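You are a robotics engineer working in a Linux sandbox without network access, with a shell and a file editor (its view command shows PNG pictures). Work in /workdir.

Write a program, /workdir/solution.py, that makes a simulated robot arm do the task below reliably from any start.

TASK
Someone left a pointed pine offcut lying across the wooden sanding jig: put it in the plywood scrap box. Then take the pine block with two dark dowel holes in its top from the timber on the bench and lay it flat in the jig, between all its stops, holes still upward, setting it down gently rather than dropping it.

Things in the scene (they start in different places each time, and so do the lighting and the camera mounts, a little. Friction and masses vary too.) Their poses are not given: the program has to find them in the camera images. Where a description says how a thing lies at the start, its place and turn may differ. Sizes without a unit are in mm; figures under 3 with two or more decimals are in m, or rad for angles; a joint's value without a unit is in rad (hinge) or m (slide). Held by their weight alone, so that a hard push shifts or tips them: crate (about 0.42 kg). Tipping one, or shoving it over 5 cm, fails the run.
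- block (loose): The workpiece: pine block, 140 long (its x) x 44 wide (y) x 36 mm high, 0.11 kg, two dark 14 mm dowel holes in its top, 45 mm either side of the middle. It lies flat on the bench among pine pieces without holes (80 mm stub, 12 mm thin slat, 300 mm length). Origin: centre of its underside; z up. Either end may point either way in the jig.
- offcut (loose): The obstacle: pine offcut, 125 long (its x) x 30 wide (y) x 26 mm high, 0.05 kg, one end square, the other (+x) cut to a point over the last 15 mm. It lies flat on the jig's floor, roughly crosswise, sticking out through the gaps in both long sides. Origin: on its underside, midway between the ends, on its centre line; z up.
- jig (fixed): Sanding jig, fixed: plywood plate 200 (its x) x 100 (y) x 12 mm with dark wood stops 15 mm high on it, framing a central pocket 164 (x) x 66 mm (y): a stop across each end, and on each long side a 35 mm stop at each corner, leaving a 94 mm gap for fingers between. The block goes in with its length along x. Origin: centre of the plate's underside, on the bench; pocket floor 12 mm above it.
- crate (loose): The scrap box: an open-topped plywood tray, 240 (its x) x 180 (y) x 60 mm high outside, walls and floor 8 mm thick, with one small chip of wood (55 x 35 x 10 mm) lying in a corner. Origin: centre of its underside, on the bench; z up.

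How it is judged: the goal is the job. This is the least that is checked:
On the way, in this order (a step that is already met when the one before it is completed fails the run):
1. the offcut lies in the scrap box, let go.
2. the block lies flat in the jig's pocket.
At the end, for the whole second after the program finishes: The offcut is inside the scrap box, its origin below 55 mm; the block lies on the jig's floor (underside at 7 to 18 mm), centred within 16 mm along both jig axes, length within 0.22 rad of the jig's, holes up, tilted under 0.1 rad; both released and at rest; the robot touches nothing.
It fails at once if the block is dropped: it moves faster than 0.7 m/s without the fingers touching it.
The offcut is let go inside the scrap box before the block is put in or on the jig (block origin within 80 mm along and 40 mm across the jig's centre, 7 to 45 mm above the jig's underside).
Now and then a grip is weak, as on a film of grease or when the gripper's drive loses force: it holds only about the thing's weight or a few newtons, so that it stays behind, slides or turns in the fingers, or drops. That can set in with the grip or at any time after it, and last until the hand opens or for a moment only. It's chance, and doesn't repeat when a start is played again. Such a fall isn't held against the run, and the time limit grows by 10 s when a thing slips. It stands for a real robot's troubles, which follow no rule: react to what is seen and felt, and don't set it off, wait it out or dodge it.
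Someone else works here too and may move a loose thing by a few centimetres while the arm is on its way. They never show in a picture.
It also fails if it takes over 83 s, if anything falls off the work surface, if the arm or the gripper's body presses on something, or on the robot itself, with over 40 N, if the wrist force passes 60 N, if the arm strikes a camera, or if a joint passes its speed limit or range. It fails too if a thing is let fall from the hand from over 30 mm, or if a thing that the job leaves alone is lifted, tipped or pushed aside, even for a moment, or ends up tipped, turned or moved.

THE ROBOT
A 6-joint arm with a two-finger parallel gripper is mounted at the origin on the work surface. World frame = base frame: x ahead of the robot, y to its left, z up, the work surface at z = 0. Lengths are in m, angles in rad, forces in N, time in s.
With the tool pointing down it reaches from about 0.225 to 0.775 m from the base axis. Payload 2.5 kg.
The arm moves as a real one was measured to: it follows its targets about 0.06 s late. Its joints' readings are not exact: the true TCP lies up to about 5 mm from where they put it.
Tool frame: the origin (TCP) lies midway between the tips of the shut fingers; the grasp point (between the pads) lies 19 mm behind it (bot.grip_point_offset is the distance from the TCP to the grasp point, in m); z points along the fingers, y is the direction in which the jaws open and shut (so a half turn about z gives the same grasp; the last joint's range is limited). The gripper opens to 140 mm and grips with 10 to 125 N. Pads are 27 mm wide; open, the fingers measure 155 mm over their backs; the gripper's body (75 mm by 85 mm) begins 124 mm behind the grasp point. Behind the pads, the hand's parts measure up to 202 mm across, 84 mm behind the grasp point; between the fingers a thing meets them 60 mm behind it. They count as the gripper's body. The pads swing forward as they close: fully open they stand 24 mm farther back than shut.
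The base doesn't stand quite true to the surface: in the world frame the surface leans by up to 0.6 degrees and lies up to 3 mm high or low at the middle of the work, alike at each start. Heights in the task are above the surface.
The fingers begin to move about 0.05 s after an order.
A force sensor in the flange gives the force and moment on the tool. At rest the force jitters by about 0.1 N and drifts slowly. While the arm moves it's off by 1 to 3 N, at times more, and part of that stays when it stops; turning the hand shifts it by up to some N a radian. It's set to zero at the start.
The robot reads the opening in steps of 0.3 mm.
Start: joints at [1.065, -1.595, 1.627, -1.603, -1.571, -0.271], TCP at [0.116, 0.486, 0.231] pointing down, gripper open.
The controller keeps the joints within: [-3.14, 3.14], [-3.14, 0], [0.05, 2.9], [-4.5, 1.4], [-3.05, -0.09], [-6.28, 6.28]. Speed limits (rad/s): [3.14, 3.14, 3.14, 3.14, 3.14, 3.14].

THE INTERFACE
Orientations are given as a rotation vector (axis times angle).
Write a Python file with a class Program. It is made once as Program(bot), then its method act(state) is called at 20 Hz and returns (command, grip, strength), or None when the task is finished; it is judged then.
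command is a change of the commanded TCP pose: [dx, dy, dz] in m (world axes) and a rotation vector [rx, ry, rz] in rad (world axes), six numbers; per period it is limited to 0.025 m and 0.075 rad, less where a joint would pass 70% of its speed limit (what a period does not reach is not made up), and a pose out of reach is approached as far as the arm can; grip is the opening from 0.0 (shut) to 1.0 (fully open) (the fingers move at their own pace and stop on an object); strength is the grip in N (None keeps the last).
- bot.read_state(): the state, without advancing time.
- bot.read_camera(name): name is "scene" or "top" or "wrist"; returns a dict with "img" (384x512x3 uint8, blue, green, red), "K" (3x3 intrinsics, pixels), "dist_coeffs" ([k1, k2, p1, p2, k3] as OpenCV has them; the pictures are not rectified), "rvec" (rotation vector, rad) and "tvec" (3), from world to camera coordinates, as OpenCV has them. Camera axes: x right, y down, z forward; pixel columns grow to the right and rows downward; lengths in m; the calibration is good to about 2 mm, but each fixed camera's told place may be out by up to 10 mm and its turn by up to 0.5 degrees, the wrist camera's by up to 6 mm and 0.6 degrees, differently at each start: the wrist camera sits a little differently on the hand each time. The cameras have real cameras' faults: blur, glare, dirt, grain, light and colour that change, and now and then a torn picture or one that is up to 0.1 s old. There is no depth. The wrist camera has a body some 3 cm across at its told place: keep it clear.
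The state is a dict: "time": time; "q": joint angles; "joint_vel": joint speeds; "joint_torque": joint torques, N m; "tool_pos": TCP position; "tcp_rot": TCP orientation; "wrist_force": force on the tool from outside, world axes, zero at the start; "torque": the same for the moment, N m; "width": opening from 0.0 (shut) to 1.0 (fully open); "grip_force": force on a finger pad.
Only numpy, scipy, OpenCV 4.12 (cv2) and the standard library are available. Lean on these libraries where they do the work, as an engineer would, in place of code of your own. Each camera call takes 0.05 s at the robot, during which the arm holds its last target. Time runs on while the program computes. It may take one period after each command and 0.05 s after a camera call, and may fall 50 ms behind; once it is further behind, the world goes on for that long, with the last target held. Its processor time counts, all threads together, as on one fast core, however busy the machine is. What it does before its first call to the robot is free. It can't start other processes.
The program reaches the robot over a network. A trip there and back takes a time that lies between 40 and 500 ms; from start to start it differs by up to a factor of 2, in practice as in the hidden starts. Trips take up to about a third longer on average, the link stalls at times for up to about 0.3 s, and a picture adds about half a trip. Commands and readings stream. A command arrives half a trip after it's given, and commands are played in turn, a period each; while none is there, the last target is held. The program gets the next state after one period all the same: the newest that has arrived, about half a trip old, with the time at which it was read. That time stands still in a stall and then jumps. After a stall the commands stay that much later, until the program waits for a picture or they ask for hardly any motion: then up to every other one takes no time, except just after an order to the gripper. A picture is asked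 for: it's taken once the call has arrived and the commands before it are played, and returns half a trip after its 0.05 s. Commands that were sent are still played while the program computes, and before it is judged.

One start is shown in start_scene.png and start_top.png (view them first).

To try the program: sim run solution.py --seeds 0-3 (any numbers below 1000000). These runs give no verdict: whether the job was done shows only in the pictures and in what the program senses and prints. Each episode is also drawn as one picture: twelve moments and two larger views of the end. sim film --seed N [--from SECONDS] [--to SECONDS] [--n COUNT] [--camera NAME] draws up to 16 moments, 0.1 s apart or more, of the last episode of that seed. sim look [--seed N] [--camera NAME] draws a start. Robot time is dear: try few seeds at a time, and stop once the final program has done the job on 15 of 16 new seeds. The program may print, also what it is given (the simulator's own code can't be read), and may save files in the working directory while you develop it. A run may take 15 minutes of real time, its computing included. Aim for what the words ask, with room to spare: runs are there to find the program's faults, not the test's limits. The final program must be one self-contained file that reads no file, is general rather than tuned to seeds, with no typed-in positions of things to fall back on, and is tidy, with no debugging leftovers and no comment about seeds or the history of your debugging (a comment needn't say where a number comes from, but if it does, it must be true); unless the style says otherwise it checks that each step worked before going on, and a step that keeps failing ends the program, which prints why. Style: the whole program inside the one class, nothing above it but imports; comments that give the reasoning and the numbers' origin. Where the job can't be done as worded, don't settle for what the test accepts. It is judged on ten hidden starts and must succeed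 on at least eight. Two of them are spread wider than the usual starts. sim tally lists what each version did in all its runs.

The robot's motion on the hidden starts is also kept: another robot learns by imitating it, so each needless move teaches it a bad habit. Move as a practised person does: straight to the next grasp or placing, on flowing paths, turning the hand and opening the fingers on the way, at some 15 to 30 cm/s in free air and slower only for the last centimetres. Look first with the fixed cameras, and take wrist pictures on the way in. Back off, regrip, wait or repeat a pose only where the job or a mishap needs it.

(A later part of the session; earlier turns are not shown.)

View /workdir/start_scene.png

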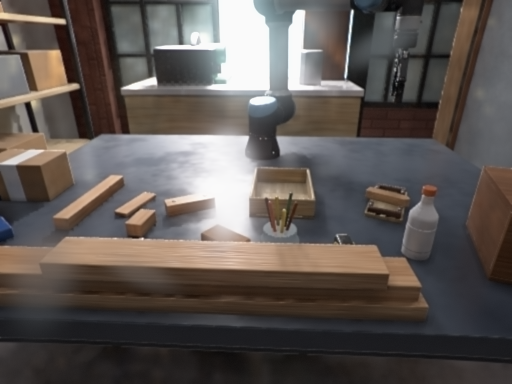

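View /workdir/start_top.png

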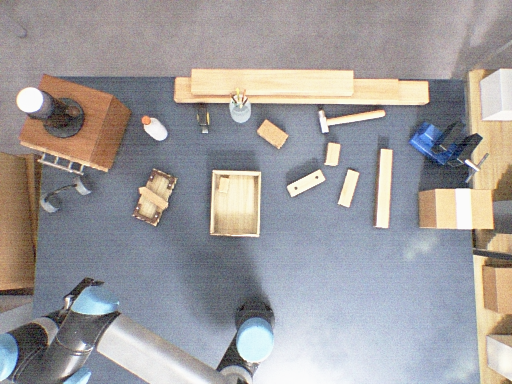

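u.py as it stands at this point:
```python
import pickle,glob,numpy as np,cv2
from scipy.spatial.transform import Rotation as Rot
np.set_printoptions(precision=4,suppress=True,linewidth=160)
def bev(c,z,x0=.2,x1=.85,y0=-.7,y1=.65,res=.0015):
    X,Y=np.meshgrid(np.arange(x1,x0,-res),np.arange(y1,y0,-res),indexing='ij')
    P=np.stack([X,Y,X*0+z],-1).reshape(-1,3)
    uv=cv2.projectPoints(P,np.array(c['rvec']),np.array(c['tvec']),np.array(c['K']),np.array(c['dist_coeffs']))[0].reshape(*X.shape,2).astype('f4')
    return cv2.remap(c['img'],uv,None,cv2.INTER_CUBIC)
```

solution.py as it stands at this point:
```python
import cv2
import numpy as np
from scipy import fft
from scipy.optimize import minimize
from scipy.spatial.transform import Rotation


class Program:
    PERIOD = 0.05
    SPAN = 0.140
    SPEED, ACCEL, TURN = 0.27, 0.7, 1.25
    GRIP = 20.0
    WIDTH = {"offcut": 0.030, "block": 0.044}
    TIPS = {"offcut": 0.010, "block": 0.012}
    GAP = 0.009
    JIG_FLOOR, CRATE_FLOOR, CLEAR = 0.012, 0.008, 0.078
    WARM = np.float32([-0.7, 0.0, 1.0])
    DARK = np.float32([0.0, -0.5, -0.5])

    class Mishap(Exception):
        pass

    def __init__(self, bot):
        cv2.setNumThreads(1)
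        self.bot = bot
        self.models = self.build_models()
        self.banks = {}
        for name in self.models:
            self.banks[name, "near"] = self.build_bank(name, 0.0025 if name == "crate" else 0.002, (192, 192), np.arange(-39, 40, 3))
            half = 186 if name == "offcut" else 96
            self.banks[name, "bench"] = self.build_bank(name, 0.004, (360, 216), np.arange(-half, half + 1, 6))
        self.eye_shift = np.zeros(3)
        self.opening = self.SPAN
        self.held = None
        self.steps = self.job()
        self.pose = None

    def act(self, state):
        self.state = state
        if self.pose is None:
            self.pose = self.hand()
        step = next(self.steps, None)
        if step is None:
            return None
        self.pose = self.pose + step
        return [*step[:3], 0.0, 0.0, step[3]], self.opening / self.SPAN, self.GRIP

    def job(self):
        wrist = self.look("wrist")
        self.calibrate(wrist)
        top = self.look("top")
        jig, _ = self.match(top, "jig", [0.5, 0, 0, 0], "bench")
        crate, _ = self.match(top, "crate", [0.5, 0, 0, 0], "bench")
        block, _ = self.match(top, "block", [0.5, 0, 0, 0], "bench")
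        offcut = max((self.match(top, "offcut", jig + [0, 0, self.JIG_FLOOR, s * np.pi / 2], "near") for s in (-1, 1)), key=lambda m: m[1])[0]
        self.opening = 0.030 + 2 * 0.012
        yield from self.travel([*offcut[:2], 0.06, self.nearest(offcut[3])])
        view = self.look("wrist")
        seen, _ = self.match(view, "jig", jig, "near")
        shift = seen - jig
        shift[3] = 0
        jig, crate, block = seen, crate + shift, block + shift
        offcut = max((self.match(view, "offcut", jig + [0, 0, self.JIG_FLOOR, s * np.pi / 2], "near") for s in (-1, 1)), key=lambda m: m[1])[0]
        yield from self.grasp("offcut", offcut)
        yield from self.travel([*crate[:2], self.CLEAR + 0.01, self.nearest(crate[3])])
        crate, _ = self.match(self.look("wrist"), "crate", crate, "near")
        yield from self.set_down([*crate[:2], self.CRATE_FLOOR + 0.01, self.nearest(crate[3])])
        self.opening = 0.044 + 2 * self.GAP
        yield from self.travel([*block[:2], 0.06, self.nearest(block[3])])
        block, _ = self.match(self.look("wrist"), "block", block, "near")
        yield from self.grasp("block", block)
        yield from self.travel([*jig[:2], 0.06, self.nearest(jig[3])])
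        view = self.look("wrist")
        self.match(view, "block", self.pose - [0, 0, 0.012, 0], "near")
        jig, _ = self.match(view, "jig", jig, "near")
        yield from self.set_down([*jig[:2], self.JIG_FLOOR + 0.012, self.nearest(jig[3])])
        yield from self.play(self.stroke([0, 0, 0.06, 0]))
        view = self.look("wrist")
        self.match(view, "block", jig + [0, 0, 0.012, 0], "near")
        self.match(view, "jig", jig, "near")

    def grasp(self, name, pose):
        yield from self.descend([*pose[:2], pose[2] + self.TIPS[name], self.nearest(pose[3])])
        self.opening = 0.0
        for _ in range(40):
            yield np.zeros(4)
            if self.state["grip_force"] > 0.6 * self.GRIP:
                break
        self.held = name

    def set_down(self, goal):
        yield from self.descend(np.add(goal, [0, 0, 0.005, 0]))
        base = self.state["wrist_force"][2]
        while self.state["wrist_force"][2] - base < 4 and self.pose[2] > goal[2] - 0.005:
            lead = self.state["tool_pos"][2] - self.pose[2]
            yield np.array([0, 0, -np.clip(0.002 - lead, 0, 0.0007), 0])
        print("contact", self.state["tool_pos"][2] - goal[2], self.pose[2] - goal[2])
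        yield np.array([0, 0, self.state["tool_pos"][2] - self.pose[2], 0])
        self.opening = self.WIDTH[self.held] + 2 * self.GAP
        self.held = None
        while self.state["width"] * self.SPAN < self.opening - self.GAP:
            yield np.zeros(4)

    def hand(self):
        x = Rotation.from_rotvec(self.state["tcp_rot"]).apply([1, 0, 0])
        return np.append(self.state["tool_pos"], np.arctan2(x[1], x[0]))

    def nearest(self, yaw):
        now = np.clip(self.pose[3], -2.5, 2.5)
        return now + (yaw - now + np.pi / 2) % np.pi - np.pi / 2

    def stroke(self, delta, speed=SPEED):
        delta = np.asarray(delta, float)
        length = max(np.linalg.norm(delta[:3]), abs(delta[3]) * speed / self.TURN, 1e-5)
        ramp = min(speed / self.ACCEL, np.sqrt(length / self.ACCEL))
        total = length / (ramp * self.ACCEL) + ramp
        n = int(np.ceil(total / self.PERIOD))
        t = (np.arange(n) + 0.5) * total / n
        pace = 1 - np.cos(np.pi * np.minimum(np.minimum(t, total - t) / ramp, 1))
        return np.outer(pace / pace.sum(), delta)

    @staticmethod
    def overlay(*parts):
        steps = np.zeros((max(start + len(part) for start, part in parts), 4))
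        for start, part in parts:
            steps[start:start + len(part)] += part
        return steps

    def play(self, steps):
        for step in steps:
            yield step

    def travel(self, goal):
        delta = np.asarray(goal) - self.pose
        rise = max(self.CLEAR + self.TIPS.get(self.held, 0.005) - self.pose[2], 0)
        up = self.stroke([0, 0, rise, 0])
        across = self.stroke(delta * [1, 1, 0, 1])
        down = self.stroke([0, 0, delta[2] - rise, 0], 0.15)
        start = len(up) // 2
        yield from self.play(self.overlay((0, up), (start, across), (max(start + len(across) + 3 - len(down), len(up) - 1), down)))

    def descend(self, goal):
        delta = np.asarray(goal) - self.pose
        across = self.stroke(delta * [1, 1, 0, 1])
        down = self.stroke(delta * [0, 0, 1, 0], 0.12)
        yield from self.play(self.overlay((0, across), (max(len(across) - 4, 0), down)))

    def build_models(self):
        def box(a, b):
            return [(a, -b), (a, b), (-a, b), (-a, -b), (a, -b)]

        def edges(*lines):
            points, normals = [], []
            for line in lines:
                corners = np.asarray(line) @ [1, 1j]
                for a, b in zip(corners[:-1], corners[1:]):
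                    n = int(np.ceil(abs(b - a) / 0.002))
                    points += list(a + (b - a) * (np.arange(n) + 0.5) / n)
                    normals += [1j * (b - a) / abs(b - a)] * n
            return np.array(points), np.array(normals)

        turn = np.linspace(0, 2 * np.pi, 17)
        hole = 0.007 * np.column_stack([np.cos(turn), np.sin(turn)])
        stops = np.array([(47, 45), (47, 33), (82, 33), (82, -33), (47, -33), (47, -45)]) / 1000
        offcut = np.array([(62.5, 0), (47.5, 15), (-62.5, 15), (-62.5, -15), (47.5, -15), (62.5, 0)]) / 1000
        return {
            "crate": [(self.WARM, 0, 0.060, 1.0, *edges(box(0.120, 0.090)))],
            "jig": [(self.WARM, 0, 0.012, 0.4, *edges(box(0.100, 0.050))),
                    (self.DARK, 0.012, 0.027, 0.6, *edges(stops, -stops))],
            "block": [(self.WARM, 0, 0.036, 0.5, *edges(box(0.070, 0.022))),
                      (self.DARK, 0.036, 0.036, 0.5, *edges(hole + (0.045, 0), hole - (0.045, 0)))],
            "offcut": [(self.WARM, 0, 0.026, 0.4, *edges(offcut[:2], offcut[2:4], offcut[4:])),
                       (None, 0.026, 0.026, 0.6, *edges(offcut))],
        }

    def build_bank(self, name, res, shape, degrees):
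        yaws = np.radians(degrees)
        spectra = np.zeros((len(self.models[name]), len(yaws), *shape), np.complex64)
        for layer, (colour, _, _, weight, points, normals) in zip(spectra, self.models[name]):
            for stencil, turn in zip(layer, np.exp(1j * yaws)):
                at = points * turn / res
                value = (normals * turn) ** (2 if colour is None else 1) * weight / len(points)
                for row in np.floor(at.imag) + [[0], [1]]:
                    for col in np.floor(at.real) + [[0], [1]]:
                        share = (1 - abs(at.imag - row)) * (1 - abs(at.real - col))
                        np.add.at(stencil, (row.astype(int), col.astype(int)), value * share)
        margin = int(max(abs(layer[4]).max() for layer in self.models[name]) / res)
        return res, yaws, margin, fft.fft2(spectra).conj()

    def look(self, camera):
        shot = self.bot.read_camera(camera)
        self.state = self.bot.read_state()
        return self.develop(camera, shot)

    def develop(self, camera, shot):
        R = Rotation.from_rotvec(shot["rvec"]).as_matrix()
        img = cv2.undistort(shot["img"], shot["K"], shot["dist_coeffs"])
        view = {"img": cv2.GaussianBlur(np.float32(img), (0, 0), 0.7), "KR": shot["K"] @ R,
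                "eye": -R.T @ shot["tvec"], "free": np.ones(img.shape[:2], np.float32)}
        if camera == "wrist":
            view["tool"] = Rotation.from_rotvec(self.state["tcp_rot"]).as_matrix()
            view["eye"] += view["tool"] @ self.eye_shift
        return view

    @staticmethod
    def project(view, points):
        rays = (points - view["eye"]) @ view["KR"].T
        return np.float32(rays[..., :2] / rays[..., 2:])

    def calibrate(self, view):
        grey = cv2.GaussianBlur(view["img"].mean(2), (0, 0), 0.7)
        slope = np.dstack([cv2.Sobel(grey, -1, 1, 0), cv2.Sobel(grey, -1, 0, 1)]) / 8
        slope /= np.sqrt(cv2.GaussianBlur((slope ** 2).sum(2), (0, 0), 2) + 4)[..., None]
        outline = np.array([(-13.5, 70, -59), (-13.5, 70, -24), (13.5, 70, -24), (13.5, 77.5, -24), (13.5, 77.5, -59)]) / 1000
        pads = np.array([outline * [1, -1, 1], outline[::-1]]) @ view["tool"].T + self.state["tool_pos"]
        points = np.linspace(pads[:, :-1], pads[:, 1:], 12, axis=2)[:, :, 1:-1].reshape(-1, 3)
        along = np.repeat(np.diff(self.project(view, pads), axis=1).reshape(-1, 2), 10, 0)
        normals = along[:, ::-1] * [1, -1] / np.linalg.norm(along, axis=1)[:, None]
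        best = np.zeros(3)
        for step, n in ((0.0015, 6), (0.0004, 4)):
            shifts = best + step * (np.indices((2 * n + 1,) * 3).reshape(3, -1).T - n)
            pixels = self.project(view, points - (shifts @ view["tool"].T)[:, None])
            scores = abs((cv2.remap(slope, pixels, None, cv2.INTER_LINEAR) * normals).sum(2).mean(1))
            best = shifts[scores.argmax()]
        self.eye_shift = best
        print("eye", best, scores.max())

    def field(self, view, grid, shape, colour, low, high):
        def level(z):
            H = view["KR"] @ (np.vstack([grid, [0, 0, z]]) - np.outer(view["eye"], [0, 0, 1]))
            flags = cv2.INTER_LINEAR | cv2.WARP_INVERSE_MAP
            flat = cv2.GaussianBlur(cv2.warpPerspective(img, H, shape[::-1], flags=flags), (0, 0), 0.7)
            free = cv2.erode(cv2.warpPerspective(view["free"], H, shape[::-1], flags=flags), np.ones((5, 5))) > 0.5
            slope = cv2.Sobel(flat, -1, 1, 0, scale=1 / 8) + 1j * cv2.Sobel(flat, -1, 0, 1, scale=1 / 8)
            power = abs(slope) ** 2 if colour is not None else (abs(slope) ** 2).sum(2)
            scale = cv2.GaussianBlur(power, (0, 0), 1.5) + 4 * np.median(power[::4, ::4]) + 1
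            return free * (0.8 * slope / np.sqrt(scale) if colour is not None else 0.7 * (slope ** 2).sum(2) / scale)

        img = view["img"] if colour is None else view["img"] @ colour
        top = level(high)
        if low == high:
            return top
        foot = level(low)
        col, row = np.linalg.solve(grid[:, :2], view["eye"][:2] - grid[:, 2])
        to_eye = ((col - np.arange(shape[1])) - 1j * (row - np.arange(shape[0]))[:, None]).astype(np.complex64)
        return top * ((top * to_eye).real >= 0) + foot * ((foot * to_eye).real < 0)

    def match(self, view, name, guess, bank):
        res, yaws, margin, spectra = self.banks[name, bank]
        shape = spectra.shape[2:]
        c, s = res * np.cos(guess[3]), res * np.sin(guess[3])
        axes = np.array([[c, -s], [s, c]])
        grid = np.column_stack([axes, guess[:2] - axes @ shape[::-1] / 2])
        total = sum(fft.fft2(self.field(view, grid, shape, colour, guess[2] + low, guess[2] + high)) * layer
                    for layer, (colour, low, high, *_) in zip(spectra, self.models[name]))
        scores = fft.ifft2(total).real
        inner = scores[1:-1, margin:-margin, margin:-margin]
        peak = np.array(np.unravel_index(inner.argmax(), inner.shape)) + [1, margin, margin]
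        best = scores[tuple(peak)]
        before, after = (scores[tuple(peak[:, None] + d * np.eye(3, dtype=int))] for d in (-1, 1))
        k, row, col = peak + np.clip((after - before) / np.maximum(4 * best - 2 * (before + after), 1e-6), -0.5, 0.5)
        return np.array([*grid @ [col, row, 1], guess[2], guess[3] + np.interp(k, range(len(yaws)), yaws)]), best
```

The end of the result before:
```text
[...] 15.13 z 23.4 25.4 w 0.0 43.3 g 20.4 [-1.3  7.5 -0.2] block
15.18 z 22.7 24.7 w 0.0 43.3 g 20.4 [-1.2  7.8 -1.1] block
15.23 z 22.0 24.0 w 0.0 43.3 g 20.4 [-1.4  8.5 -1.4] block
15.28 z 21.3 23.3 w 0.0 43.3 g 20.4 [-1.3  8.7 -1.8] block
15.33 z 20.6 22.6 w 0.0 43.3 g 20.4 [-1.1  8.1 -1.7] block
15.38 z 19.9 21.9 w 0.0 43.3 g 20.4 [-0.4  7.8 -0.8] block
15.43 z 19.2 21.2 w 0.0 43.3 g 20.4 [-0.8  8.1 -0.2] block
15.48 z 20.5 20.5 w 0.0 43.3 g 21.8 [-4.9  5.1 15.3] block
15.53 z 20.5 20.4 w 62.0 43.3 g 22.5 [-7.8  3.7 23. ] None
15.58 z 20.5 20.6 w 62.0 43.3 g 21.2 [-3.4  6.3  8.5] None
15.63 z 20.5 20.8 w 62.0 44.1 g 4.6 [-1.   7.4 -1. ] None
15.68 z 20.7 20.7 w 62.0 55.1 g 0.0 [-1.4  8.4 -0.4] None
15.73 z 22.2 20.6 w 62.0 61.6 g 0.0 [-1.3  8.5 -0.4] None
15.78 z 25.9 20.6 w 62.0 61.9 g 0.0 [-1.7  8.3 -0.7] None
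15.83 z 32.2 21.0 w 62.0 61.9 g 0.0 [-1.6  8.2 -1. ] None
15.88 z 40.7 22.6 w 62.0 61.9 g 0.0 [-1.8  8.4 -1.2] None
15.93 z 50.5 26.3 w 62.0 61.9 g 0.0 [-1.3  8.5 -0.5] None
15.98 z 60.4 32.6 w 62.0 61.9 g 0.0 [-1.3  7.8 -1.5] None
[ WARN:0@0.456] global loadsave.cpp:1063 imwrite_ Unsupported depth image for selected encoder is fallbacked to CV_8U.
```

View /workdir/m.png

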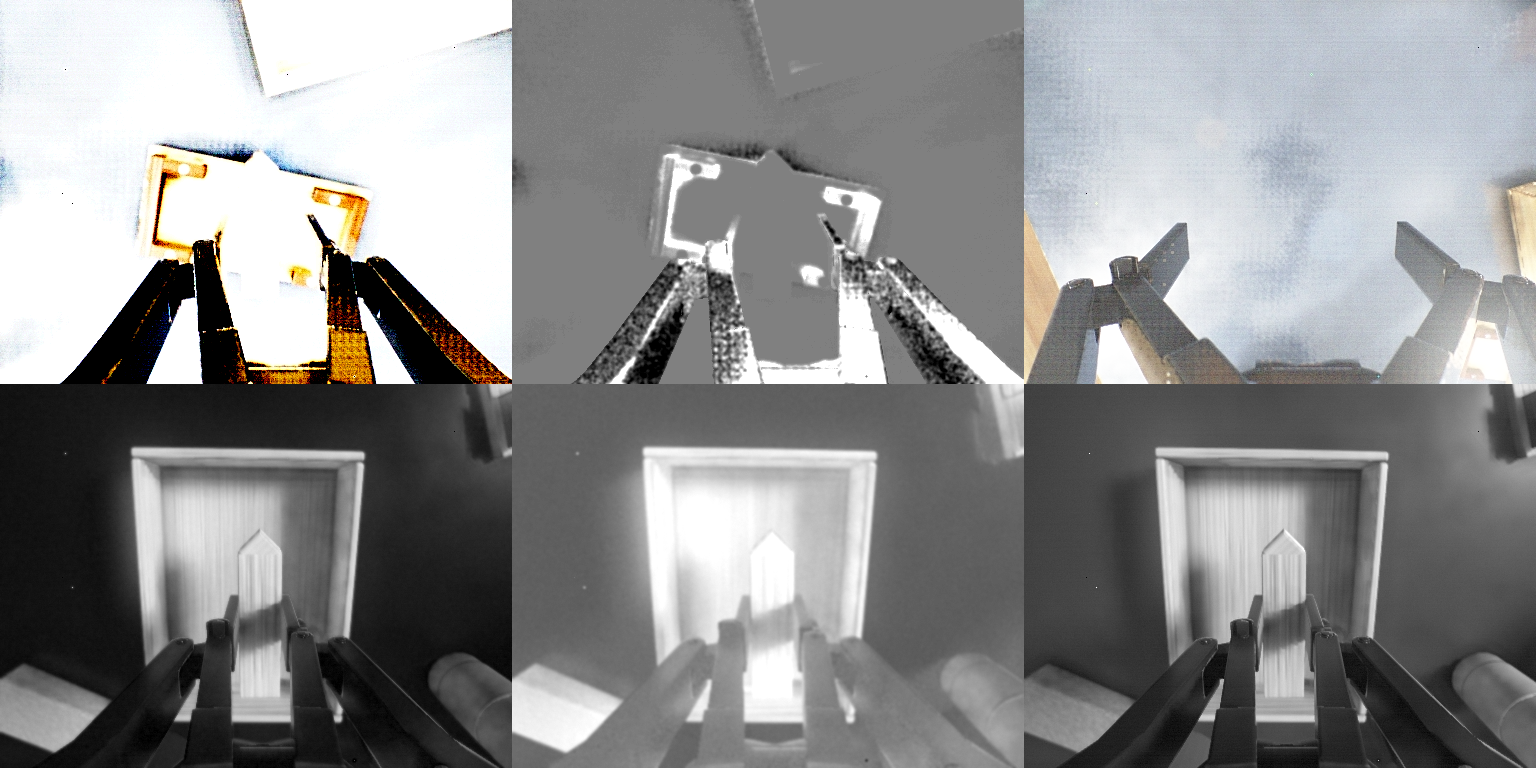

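```bash
cd /workdir; cat > t3.py <<'E'
from u import *
from solution import Program
p=Program(None)
q=pickle.load(open('data/r_1799220901482738595.pkl','rb'))
s=q['shots'][3];p.state=s['state'];p.eye_shift=s['eye'];v=p.develop('wrist',s['shot'])
g=[m for m in q['m'] if m[0]==3][0][4];print(g,s['pose'],s['state']['tool_pos'],v['eye'])
for z in(-.02,-.015,-.01,-.005,0,.005,.01):print(z,p.match(v,'crate',g+[0,0,z,0],'near'))
F=[]
o=p.field
def f(*a): r=o(*a);F.append(r);return r
p.field=f;p.match(v,'crate',g,'near')
cv2.imwrite('m.png',cv2.resize(np.clip(128+100*np.dstack([F[0].real,F[0].imag,0*F[0].real]),0,255).astype('u1'),None,fx=4,fy=4))
E
python3 t3.py
```

View /workdir/m.png

```text
[ 0.5894  0.1731  0.     -0.0193] [0.5894 0.1731 0.088  3.1223] [0.5894 0.1731 0.088 ] [0.5077 0.1735 0.3111]
-0.02 (array([ 0.6059,  0.1229, -0.02  , -0.1182]), np.float32(0.3705061))
-0.015 (array([ 0.6071,  0.1278, -0.015 , -0.1312]), np.float32(0.3424564))
-0.01 (array([ 0.6086,  0.1275, -0.01  , -0.121 ]), np.float32(0.32493925))
-0.005 (array([ 0.6288,  0.107 , -0.005 ,  0.082 ]), np.float32(0.34280872))
0 (array([0.6256, 0.1067, 0.    , 0.0879]), np.float32(0.36757615))
0.005 (array([0.6207, 0.1062, 0.005 , 0.0756]), np.float32(0.36928993))
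0.01 (array([0.6181, 0.1056, 0.01  , 0.0833]), np.float32(0.3635557))
```

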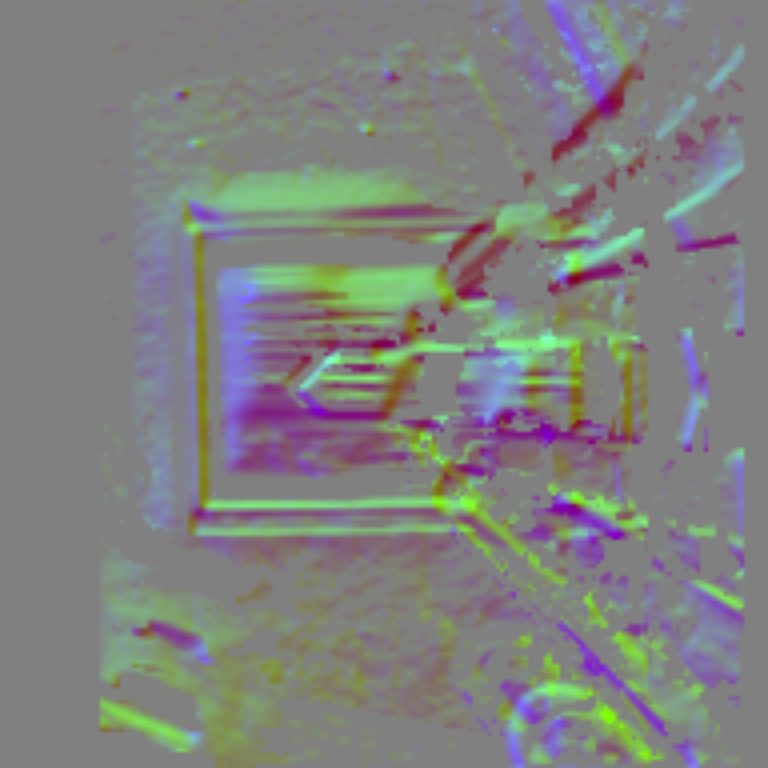

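```bash
cd /workdir; cat > vis2.py <<'E'
    # ------------------------------------------------------------------ seeing

    def build_models(self):
        """Each thing as layers (colour, foot, top, weight, points, normals).

        A layer is the outline of an upright prism, as complex x + iy in the thing's frame.
        Its normals point inward, where `colour` is higher; None stands for any change of colour.
        """
        def box(a, b):
            return [(a, -b), (a, b), (-a, b), (-a, -b), (a, -b)]

        def edges(*lines):
            points, normals = [], []
            for line in lines:
                corners = np.asarray(line) @ [0.001, 0.001j]
                for a, b in zip(corners[:-1], corners[1:]):
                    n = int(np.ceil(abs(b - a) / 0.004))
                    points += list(a + (b - a) * (np.arange(n) + 0.5) / n)
                    normals += [1j * (b - a) / abs(b - a)] * n
            return np.array(points), np.array(normals)

        turn = np.linspace(0, 2 * np.pi, 17)
        hole = 7 * np.column_stack([np.cos(turn), np.sin(turn)])
        # The stops' inner faces; their thickness, 12 mm, is read off the pictures.
        stops = np.array([(47, 45), (47, 33), (82, 33), (82, -33), (47, -33), (47, -45)])
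        offcut = [(62.5, 0), (47.5, 15), (-62.5, 15), (-62.5, -15), (47.5, -15), (62.5, 0)]
        return {
            "crate": [(self.WARM, 0, 0.060, 1.0, *edges(box(120, 90)))],
            "jig": [(self.WARM, 0, 0.012, 0.4, *edges(box(100, 50))),
                    (self.DARK, 0.012, 0.027, 0.6, *edges(stops, -stops))],
            "block": [(self.WARM, 0, 0.036, 0.5, *edges(box(70, 22))),
                      (self.DARK, 0.036, 0.036, 0.5, *edges(hole + (45, 0), hole - (45, 0)))],
            # Only the offcut's ends stand against the bench; its sides are wood on wood.
            "offcut": [(self.WARM, 0, 0.026, 0.4, *edges(offcut[:2], offcut[2:4], offcut[4:])),
                       (None, 0.026, 0.026, 0.6, *edges(offcut))],
        }

    def look(self, camera):
        shot = self.bot.read_camera(camera)
        self.state = self.bot.read_state()
        return self.develop(camera, shot)

    def develop(self, camera, shot):
        """An undistorted picture, its projection, and a mask of the pixels the hand leaves free."""
        R = Rotation.from_rotvec(shot["rvec"]).as_matrix()
        img = cv2.GaussianBlur(np.float32(shot["img"]), (0, 0), 0.7)
        view = {"img": cv2.undistort(img, shot["K"], shot["dist_coeffs"]), "KR": shot["K"] @ R,
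                "eye": -R.T @ shot["tvec"], "free": np.ones(img.shape[:2], np.float32)}
        if camera == "wrist":
            view["tool"] = Rotation.from_rotvec(self.state["tcp_rot"]).as_matrix()
            view["tcp"] = np.array(self.state["tool_pos"])
            view["eye"] += view["tool"] @ self.eye_shift
            # Pad, links and palm in the tool frame (mm), sized to cover them in the pictures.
            w = 500 * self.SPAN * self.state["width"]
            back = 24 * (w / 70) ** 2.4
            pad = [(y, z - back) for y in (w - 0.5, w + 9) for z in (1, -65)]
            links = [(w - 1, -60 - back), (w + 30, -68 - back), (5, -165), (68, -160)]
            for half, outline in ((15, pad), (20, links), (20, [(0, -152), (0, -165), (60, -152)])):
                for side in (-1, 1):
                    self.hide(view, [(x, side * y, z) for x in (-half, half) for y, z in outline])
        return view

    def hide(self, view, corners):
        """Mask a convex body given in the tool frame (mm)."""
        pixels = self.project(view, view["tcp"] + np.array(corners) @ view["tool"].T / 1000)
        cv2.fillConvexPoly(view["free"], cv2.convexHull(np.int32(pixels.round())), 0)

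    @staticmethod
    def project(view, points):
        rays = (points - view["eye"]) @ view["KR"].T
        return np.float32(rays[..., :2] / rays[..., 2:])

    def edge_maps(self, view, grid, size, colour, foot, top):
        """For each of 24 directions, a map of where the picture shows an edge with that normal.

        `grid` takes (column, row, 1) to x, y. Edges are scaled by the contrast around them, so
        dim, glaring and grainy pictures score alike.
        """
        def at_height(z):
            H = view["KR"] @ (np.vstack([grid, [0, 0, z]]) - np.outer(view["eye"], [0, 0, 1]))
            flat, free = (cv2.warpPerspective(a, H, size, flags=cv2.INTER_LINEAR | cv2.WARP_INVERSE_MAP)
                          for a in (img, view["free"]))
            free = cv2.erode(free, np.ones((3, 3))) > 0.9
            flat = np.atleast_3d(cv2.GaussianBlur(flat, (0, 0), 0.8))
            dy, dx = np.gradient(flat, axis=(0, 1))
            power = (dx ** 2 + dy ** 2).sum(2)
            level = cv2.GaussianBlur(power, (0, 0), 1.5) + 4 * np.median(power[::4, ::4]) + 1
            if colour is None:
                # Doubling the angle makes an edge count whichever side is the brighter.
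                pair, turn = 0.7 * np.array([dx ** 2 - dy ** 2, 2 * dx * dy]).sum(3) / level, 2
            else:
                pair, turn = 0.8 * np.array([dx, dy])[..., 0] / np.sqrt(level), 1
            maps = np.tensordot(np.stack([np.cos(turn * angles), np.sin(turn * angles)], 1), pair, 1)
            # Taking off half the strength leaves only edges within 60 degrees of the normal.
            return np.maximum(2 * maps - np.hypot(*pair), 0) * free

        angles = np.arange(24, dtype=np.float32) * np.float32(np.pi / 12)
        img = view["img"] if colour is None else view["img"] @ colour
        maps = at_height(top)
        if foot < top:
            # Where a side faces the camera, the outline is that side's lower edge.
            col, row = np.linalg.solve(grid[:, :2], view["eye"][:2] - grid[:, 2])
            facing = (np.outer(np.cos(angles), np.arange(size[0]) - col).astype(np.float32)[:, None]
                      > np.outer(np.sin(angles), row - np.arange(size[1])).astype(np.float32)[:, :, None])
            np.copyto(maps, at_height(foot), where=facing)
        return maps

    def match(self, view, name, guess, reach, swing, cell):
        """Try every pose within `reach` and `swing` of the guess; return the best and its score."""
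        layers = self.models[name]
        radius = max(abs(layer[4]).max() for layer in layers) / cell
        span = np.ceil(np.broadcast_to(reach, 2) / cell).astype(int)
        rim = int(radius) + 2
        axes = cell * Rotation.from_euler("z", guess[3]).as_matrix()[:2, :2]
        grid = np.column_stack([axes, guess[:2] - axes @ (span + rim)])
        yaws = np.linspace(-swing, swing, 2 * int(np.ceil(swing * radius / 2.5)) + 1)
        cols, rows = 2 * span + 1
        scores = np.zeros((len(yaws), rows, cols), np.float32)
        for colour, foot, top, weight, points, normals in layers:
            points, normals = points[::2], normals[::2]
            maps = self.edge_maps(view, grid, (cols + 2 * rim, rows + 2 * rim), colour,
                                  guess[2] + foot, guess[2] + top) * (weight / len(points))
            for score, turn in zip(scores, np.exp(1j * yaws)):
                at = np.round(points * turn / cell) + rim * (1 + 1j)
                ways = np.round(np.angle(normals * turn) * 12 / np.pi).astype(int) % 24
                for way, row, col in zip(ways, at.imag.astype(int), at.real.astype(int)):
                    score += maps[way, row:row + rows, col:col + cols]
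        k, row, col = np.unravel_index(scores.argmax(), scores.shape)
        pose = np.array([*grid @ [col + rim, row + rim, 1], guess[2], guess[3] + yaws[k]])
        return pose, float(scores.max())

    def refine(self, view, name, pose, z_doubt=0.004, pitch=0.0, pitch_doubt=0.001):
        """Pull the model's outline onto the nearest edges: (pose, pitch, share of it that fits).

        Height and pitch show as perspective; the doubts say how far they may be from those given.
        Blur and glare swell bright things, so a common swell is fitted too, lest it pass for height.
        """
        start = np.array([*pose, pitch, 0.0])
        doubt = np.array([0.02, 0.02, z_doubt, 0.2, pitch_doubt, 0.001])
        now = start.copy()
        for reach in (0.006, 0.004, 0.003):
            offsets = np.linspace(-reach, reach, 25)
            R = Rotation.from_euler("ZY", now[3:5]).as_matrix()
            rows, gaps, weights = [], [], []
            for colour, foot, top, weight, points, normals in self.models[name]:
                inward = np.column_stack([normals.real, normals.imag, 0 * normals.real]) @ R.T
                arm = np.column_stack([points.real, points.imag, 0 * points.real + top]) @ R.T
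                facing = ((now[:3] + arm - view["eye"]) * inward).sum(1) > 0
                arm -= np.outer(facing * (top - foot), R[:, 2])
                ray = now[:3] + arm - view["eye"]
                pixels = self.project(view, (now[:3] + arm)[:, None] + offsets[:, None] * inward[:, None])
                free = cv2.remap(view["free"], pixels[:, 8:17], None, cv2.INTER_NEAREST).min(1) > 0
                rise = np.gradient(cv2.remap(view["img"], pixels, None, cv2.INTER_CUBIC), offsets * 1000, axis=1)
                rise = np.linalg.norm(rise, axis=2) if colour is None else rise @ colour
                rise = gaussian_filter1d(rise, 0.0006 / (offsets[1] - offsets[0]), axis=1)
                rise *= cv2.remap(view["free"], pixels, None, cv2.INTER_NEAREST)
                strength = rise.max(1)
                # A shift along the line of sight doesn't show, which ties height to the sideways gap.
                sense = inward - np.outer((inward * ray).sum(1) / (ray @ R[:, 2]), R[:, 2])
                moment = np.cross(arm, sense)
                swell = 0 if colour is None else -1 if colour is self.WARM else 1
                rows.append(np.column_stack([sense, moment[:, 2], moment @ R[:, 1], np.full(len(arm), swell)])[free])
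                gaps.append(np.where(strength > 0.7, offsets[rise.argmax(1)], 1.0)[free] - swell * now[5])
                weights.append(np.full(free.sum(), weight / len(points)))
            rows, gaps, weights = map(np.concatenate, (rows, gaps, weights))
            if len(gaps) < 10:
                return pose, pitch, 0.0
            # Neighbouring points share their errors, so the outline counts as 30 measurements.
            scale, share = reach / 4, 30 * weights / weights.sum()
            fit = least_squares(lambda u: np.append(
                np.sqrt(share) * np.arctan((rows @ (u * doubt) - gaps) / scale) * scale / 0.0007,
                u + (now - start) / doubt), np.zeros(6), method="lm", max_nfev=80)
            now += fit.x * doubt
        agree = abs(rows @ (fit.x * doubt) - gaps) < 0.001
        return now[:4], now[4], float(weights @ agree / weights.sum())
E
python3 - <<'E'
s=open('solution.py').read()
a=s.index('    def build_models'); cal=s[s.index('    def calibrate'):s.index('    def field')]
h=s[:a].replace('from scipy import fft\nfrom scipy.optimize import minimize','from scipy.ndimage import gaussian_filter1d\nfrom scipy.optimize import least_squares')
h=h[:h.index('        self.banks = {}')]+h[h.index('        self.eye_shift = np.zeros'):]
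open('solution.py','w').write(h+open('vis2.py').read()+'\n'+cal)
E
cat > t4.py <<'E'
from u import *
from solution import Program
import time
p=Program(None);out=[]
for f in sorted(glob.glob('data/p_*')):
    d=pickle.load(open(f,'rb'));p.state=d['st']
    for cam,key in(('top','top0'),('scene','scene2')):
      v=p.develop(cam,d[key]);L=cam[0];t=time.process_time()
      for n in('crate','jig','block'):
        q,b=p.match(v,n,np.array([.5,0,0,0]),(.3,.56),np.pi/2,.004);L+=f' {n} {q[[0,1,3]].round(3)} {b:.2f}'
        if n=='jig':
            o,b=max((p.match(v,'offcut',q+[0,0,.012,s*np.pi/2],.04,.7,.003) for s in(-1,1)),key=lambda m:m[1]);L+=f' off {(o-q)[[0,1,3]].round(3)} {b:.2f}'
      print(L,round(time.process_time()-t,2))
for f in sorted(glob.glob('data/r_*')):
    r=pickle.load(open(f,'rb'));print(f)
    for i,s in enumerate(r['shots']):
        if i<2: continue
        p.state=s['state'];p.eye_shift=s['eye'];v=p.develop('wrist',s['shot']);im=v['img'].astype('u1');im[v['free']==0]=im[v['free']==0]//2+[0,60,0]
        out.append(im)
        for j,n,_,_,g,_ in r['m']:
            if j==i:
                t=time.process_time();q,b=p.match(v,n,g,.04,.6,.002);t1=time.process_time();q2,pi,a=p.refine(v,n,q,.01)
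                print(i,n,q,'%.2f'%b,q2,'%.2f'%a,'%.3f %.3f'%(t1-t,time.process_time()-t1))
while len(out)%3: out.append(out[0]*0)
cv2.imwrite('m.png',np.vstack([np.hstack(out[i:i+3]) for i in range(0,len(out),3)]))
E
OMP_NUM_THREADS=1 python3 t4.py
```

View /workdir/m.png

```text
t crate [ 0.58   0.18  -0.065] 0.94 jig [0.352 0.428 0.349] 0.72 off [-0.006  0.007  1.571] 0.42 block [ 0.524 -0.348 -0.916] 0.87 0.62
s crate [0.704 0.128 1.571] 0.56 jig [0.396 0.204 1.484] 0.48 off [ 0.018  0.029 -0.871] 0.19 block [ 0.552 -0.356 -0.785] 0.72 0.44
t crate [ 0.528  0.072 -0.131] 0.97 jig [0.404 0.328 0.087] 0.66 off [-0.006  0.002  1.571] 0.61 block [ 0.52  -0.244 -1.309] 0.92 0.41
s crate [ 0.532  0.08  -0.131] 0.69 jig [0.424 0.336 0.087] 0.46 off [-0.011 -0.007  1.571] 0.56 block [ 0.528 -0.232 -1.309] 0.63 0.51
t crate [ 0.54   0.344 -0.196] 0.92 jig [ 0.48   0.124 -0.349] 0.70 off [ 0.003 -0.001  1.571] 0.68 block [ 0.452 -0.076  0.654] 0.96 0.45
s crate [ 0.532  0.34  -0.196] 0.84 jig [ 0.492  0.12  -0.175] 0.45 off [-0.012  0.002  1.337] 0.41 block [ 0.456 -0.072  0.654] 0.65 0.41
t crate [0.564 0.312 0.065] 0.92 jig [ 0.42   0.104 -0.436] 0.73 off [0.007 0.    1.804] 0.74 block [ 0.584 -0.332  0.   ] 0.93 0.44
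s crate [0.524 0.316 0.065] 0.64 jig [0.52  0.272 0.087] 0.41 off [-0.024  0.034  1.571] 0.31 block [ 0.56 -0.34  0.  ] 0.71 0.41
t crate [ 0.472  0.412 -0.131] 0.98 jig [ 0.64   0.132 -0.349] 0.77 off [0.002 0.006 1.571] 0.63 block [ 0.44  -0.412  0.   ] 0.87 0.42
s crate [ 0.452  0.416 -0.131] 0.75 jig [ 0.404 -0.448  0.   ] 0.43 off [-0.012  0.042 -2.271] 0.26 block [ 0.428 -0.428  0.   ] 0.62 0.42
t crate [ 0.512  0.    -0.196] 0.97 jig [ 0.428  0.272 -0.175] 0.73 off [0.007 0.005 1.571] 0.69 block [ 0.456 -0.276 -0.524] 0.89 0.43
s crate [ 0.668 -0.016  0.   ] 0.67 jig [ 0.412 -0.3   -0.436] 0.44 off [ 0.037  0.016 -0.871] 0.33 block [ 0.452 -0.288 -0.393] 0.67 0.42
t crate [ 0.576  0.256 -0.065] 0.99 jig [ 0.44   0.088 -0.087] 0.55 off [-0.009 -0.005  1.337] 0.63 block [ 0.568 -0.272 -1.44 ] 0.87 0.41
s crate [ 0.58   0.256 -0.065] 0.74 jig [ 0.744 -0.016 -1.571] 0.41 off [ 0.003 -0.036 -1.337] 0.22 block [ 0.556 -0.268  1.309] 0.48 0.43
t crate [0.588 0.04  0.131] 0.97 jig [ 0.412  0.28  -0.262] 0.75 off [-0.001 -0.003  1.454] 0.72 block [ 0.492 -0.452  1.178] 0.97 0.41
s crate [0.568 0.044 0.131] 0.71 jig [ 0.412  0.292 -0.262] 0.49 off [-0.01  -0.003  1.571] 0.58 block [ 0.476 -0.448  1.178] 0.68 0.41
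t crate [ 0.496  0.352 -0.065] 0.96 jig [0.476 0.02  0.262] 0.69 off [-0.001 -0.007  1.337] 0.88 block [ 0.544 -0.24   0.916] 0.83 0.42
s crate [ 0.516  0.344 -0.065] 0.75 jig [0.308 0.404 1.484] 0.40 off [ 0.035  0.018 -0.871] 0.21 block [ 0.556 -0.232  1.047] 0.51 0.48
t crate [0.608 0.068 0.196] 0.76 jig [0.516 0.32  0.262] 0.68 off [-0.007  0.004  1.221] 0.45 block [ 0.56  -0.192  0.262] 0.77 0.43
s crate [0.592 0.064 0.131] 0.70 jig [ 0.724 -0.392 -1.571] 0.42 off [ 0.009 -0.039 -1.454] 0.30 block [ 0.548 -0.192  0.262] 0.73 0.42
t crate [0.4   0.388 0.131] 0.93 jig [ 0.508  0.048 -0.262] 0.75 off [0.01  0.003 1.687] 0.61 block [ 0.688 -0.184 -1.44 ] 0.90 0.43
s crate [0.4   0.392 0.131] 0.75 jig [ 0.54  -0.54   0.087] 0.40 off [-0.023 -0.014 -1.804] 0.22 block [ 0.692 -0.176 -1.44 ] 0.69 0.41
t crate [ 0.468  0.268 -0.131] 0.87 jig [ 0.508  0.    -0.349] 0.69 off [0.    0.    1.687] 0.57 block [ 0.392 -0.268  0.262] 0.75 0.44
s crate [ 0.464  0.26  -0.131] 0.80 jig [0.428 0.288 1.396] 0.40 off [ 0.033  0.031 -0.871] 0.28 block [ 0.396 -0.276  0.262] 0.56 0.44
data/r_1799220901482738595.pkl
2 jig [0.3634 0.4128 0.     0.3549] 0.36 [0.3634 0.4149 0.0004 0.3588] 0.70 0.043 0.019
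2 offcut [ 0.3584  0.4057  0.012  -1.3532] 0.53 [ 0.3566  0.4102  0.0105 -1.3214] 0.49 0.016 0.049
2 offcut [0.3541 0.4169 0.012  1.8633] 0.77 [0.355  0.4161 0.0118 1.8246] 0.84 0.014 0.015
3 crate [ 0.5872  0.1611  0.     -0.0526] 0.65 [ 0.5874  0.1615  0.0006 -0.039 ] 0.99 0.032 0.015
4 block [ 0.529  -0.368   0.     -0.8461] 1.01 [ 0.5279 -0.3664  0.0032 -0.8506] 1.00 0.015 0.014
5 block [0.363  0.416  0.048  3.5091] 0.73 [0.3615 0.4152 0.0517 3.5093] 0.86 0.015 0.020
5 jig [0.3619 0.4135 0.     0.3676] 0.42 [0.3628 0.4128 0.0004 0.3646] 0.63 0.036 0.033
6 block [0.3628 0.4128 0.012  0.3668] 1.00 [0.3626 0.4122 0.011  0.3684] 0.94 0.019 0.023
6 jig [0.3643 0.4091 0.     0.324 ] 0.44 [0.3652 0.4086 0.0062 0.3   ] 0.38 0.041 0.061
data/r_1799220901482753459.pkl
2 jig [ 0.4115  0.0983  0.     -0.4072] 0.38 [ 0.4115  0.0973 -0.0013 -0.3867] 0.68 0.039 0.023
2 offcut [ 0.388   0.1163  0.012  -2.5663] 0.24 [ 0.388   0.117   0.0113 -2.5433] 0.38 0.016 0.017
2 offcut [0.4149 0.1029 0.012  1.2503] 0.27 [0.4211 0.1028 0.0142 1.4142] 0.27 0.015 0.019
3 crate [0.5583 0.3063 0.     0.0947] 0.64 [ 0.5591  0.3059 -0.002   0.0913] 1.00 0.048 0.020
4 block [ 0.5775 -0.3344  0.     -0.0175] 0.97 [ 0.5774 -0.3345  0.0008 -0.0144] 0.97 0.023 0.025
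```

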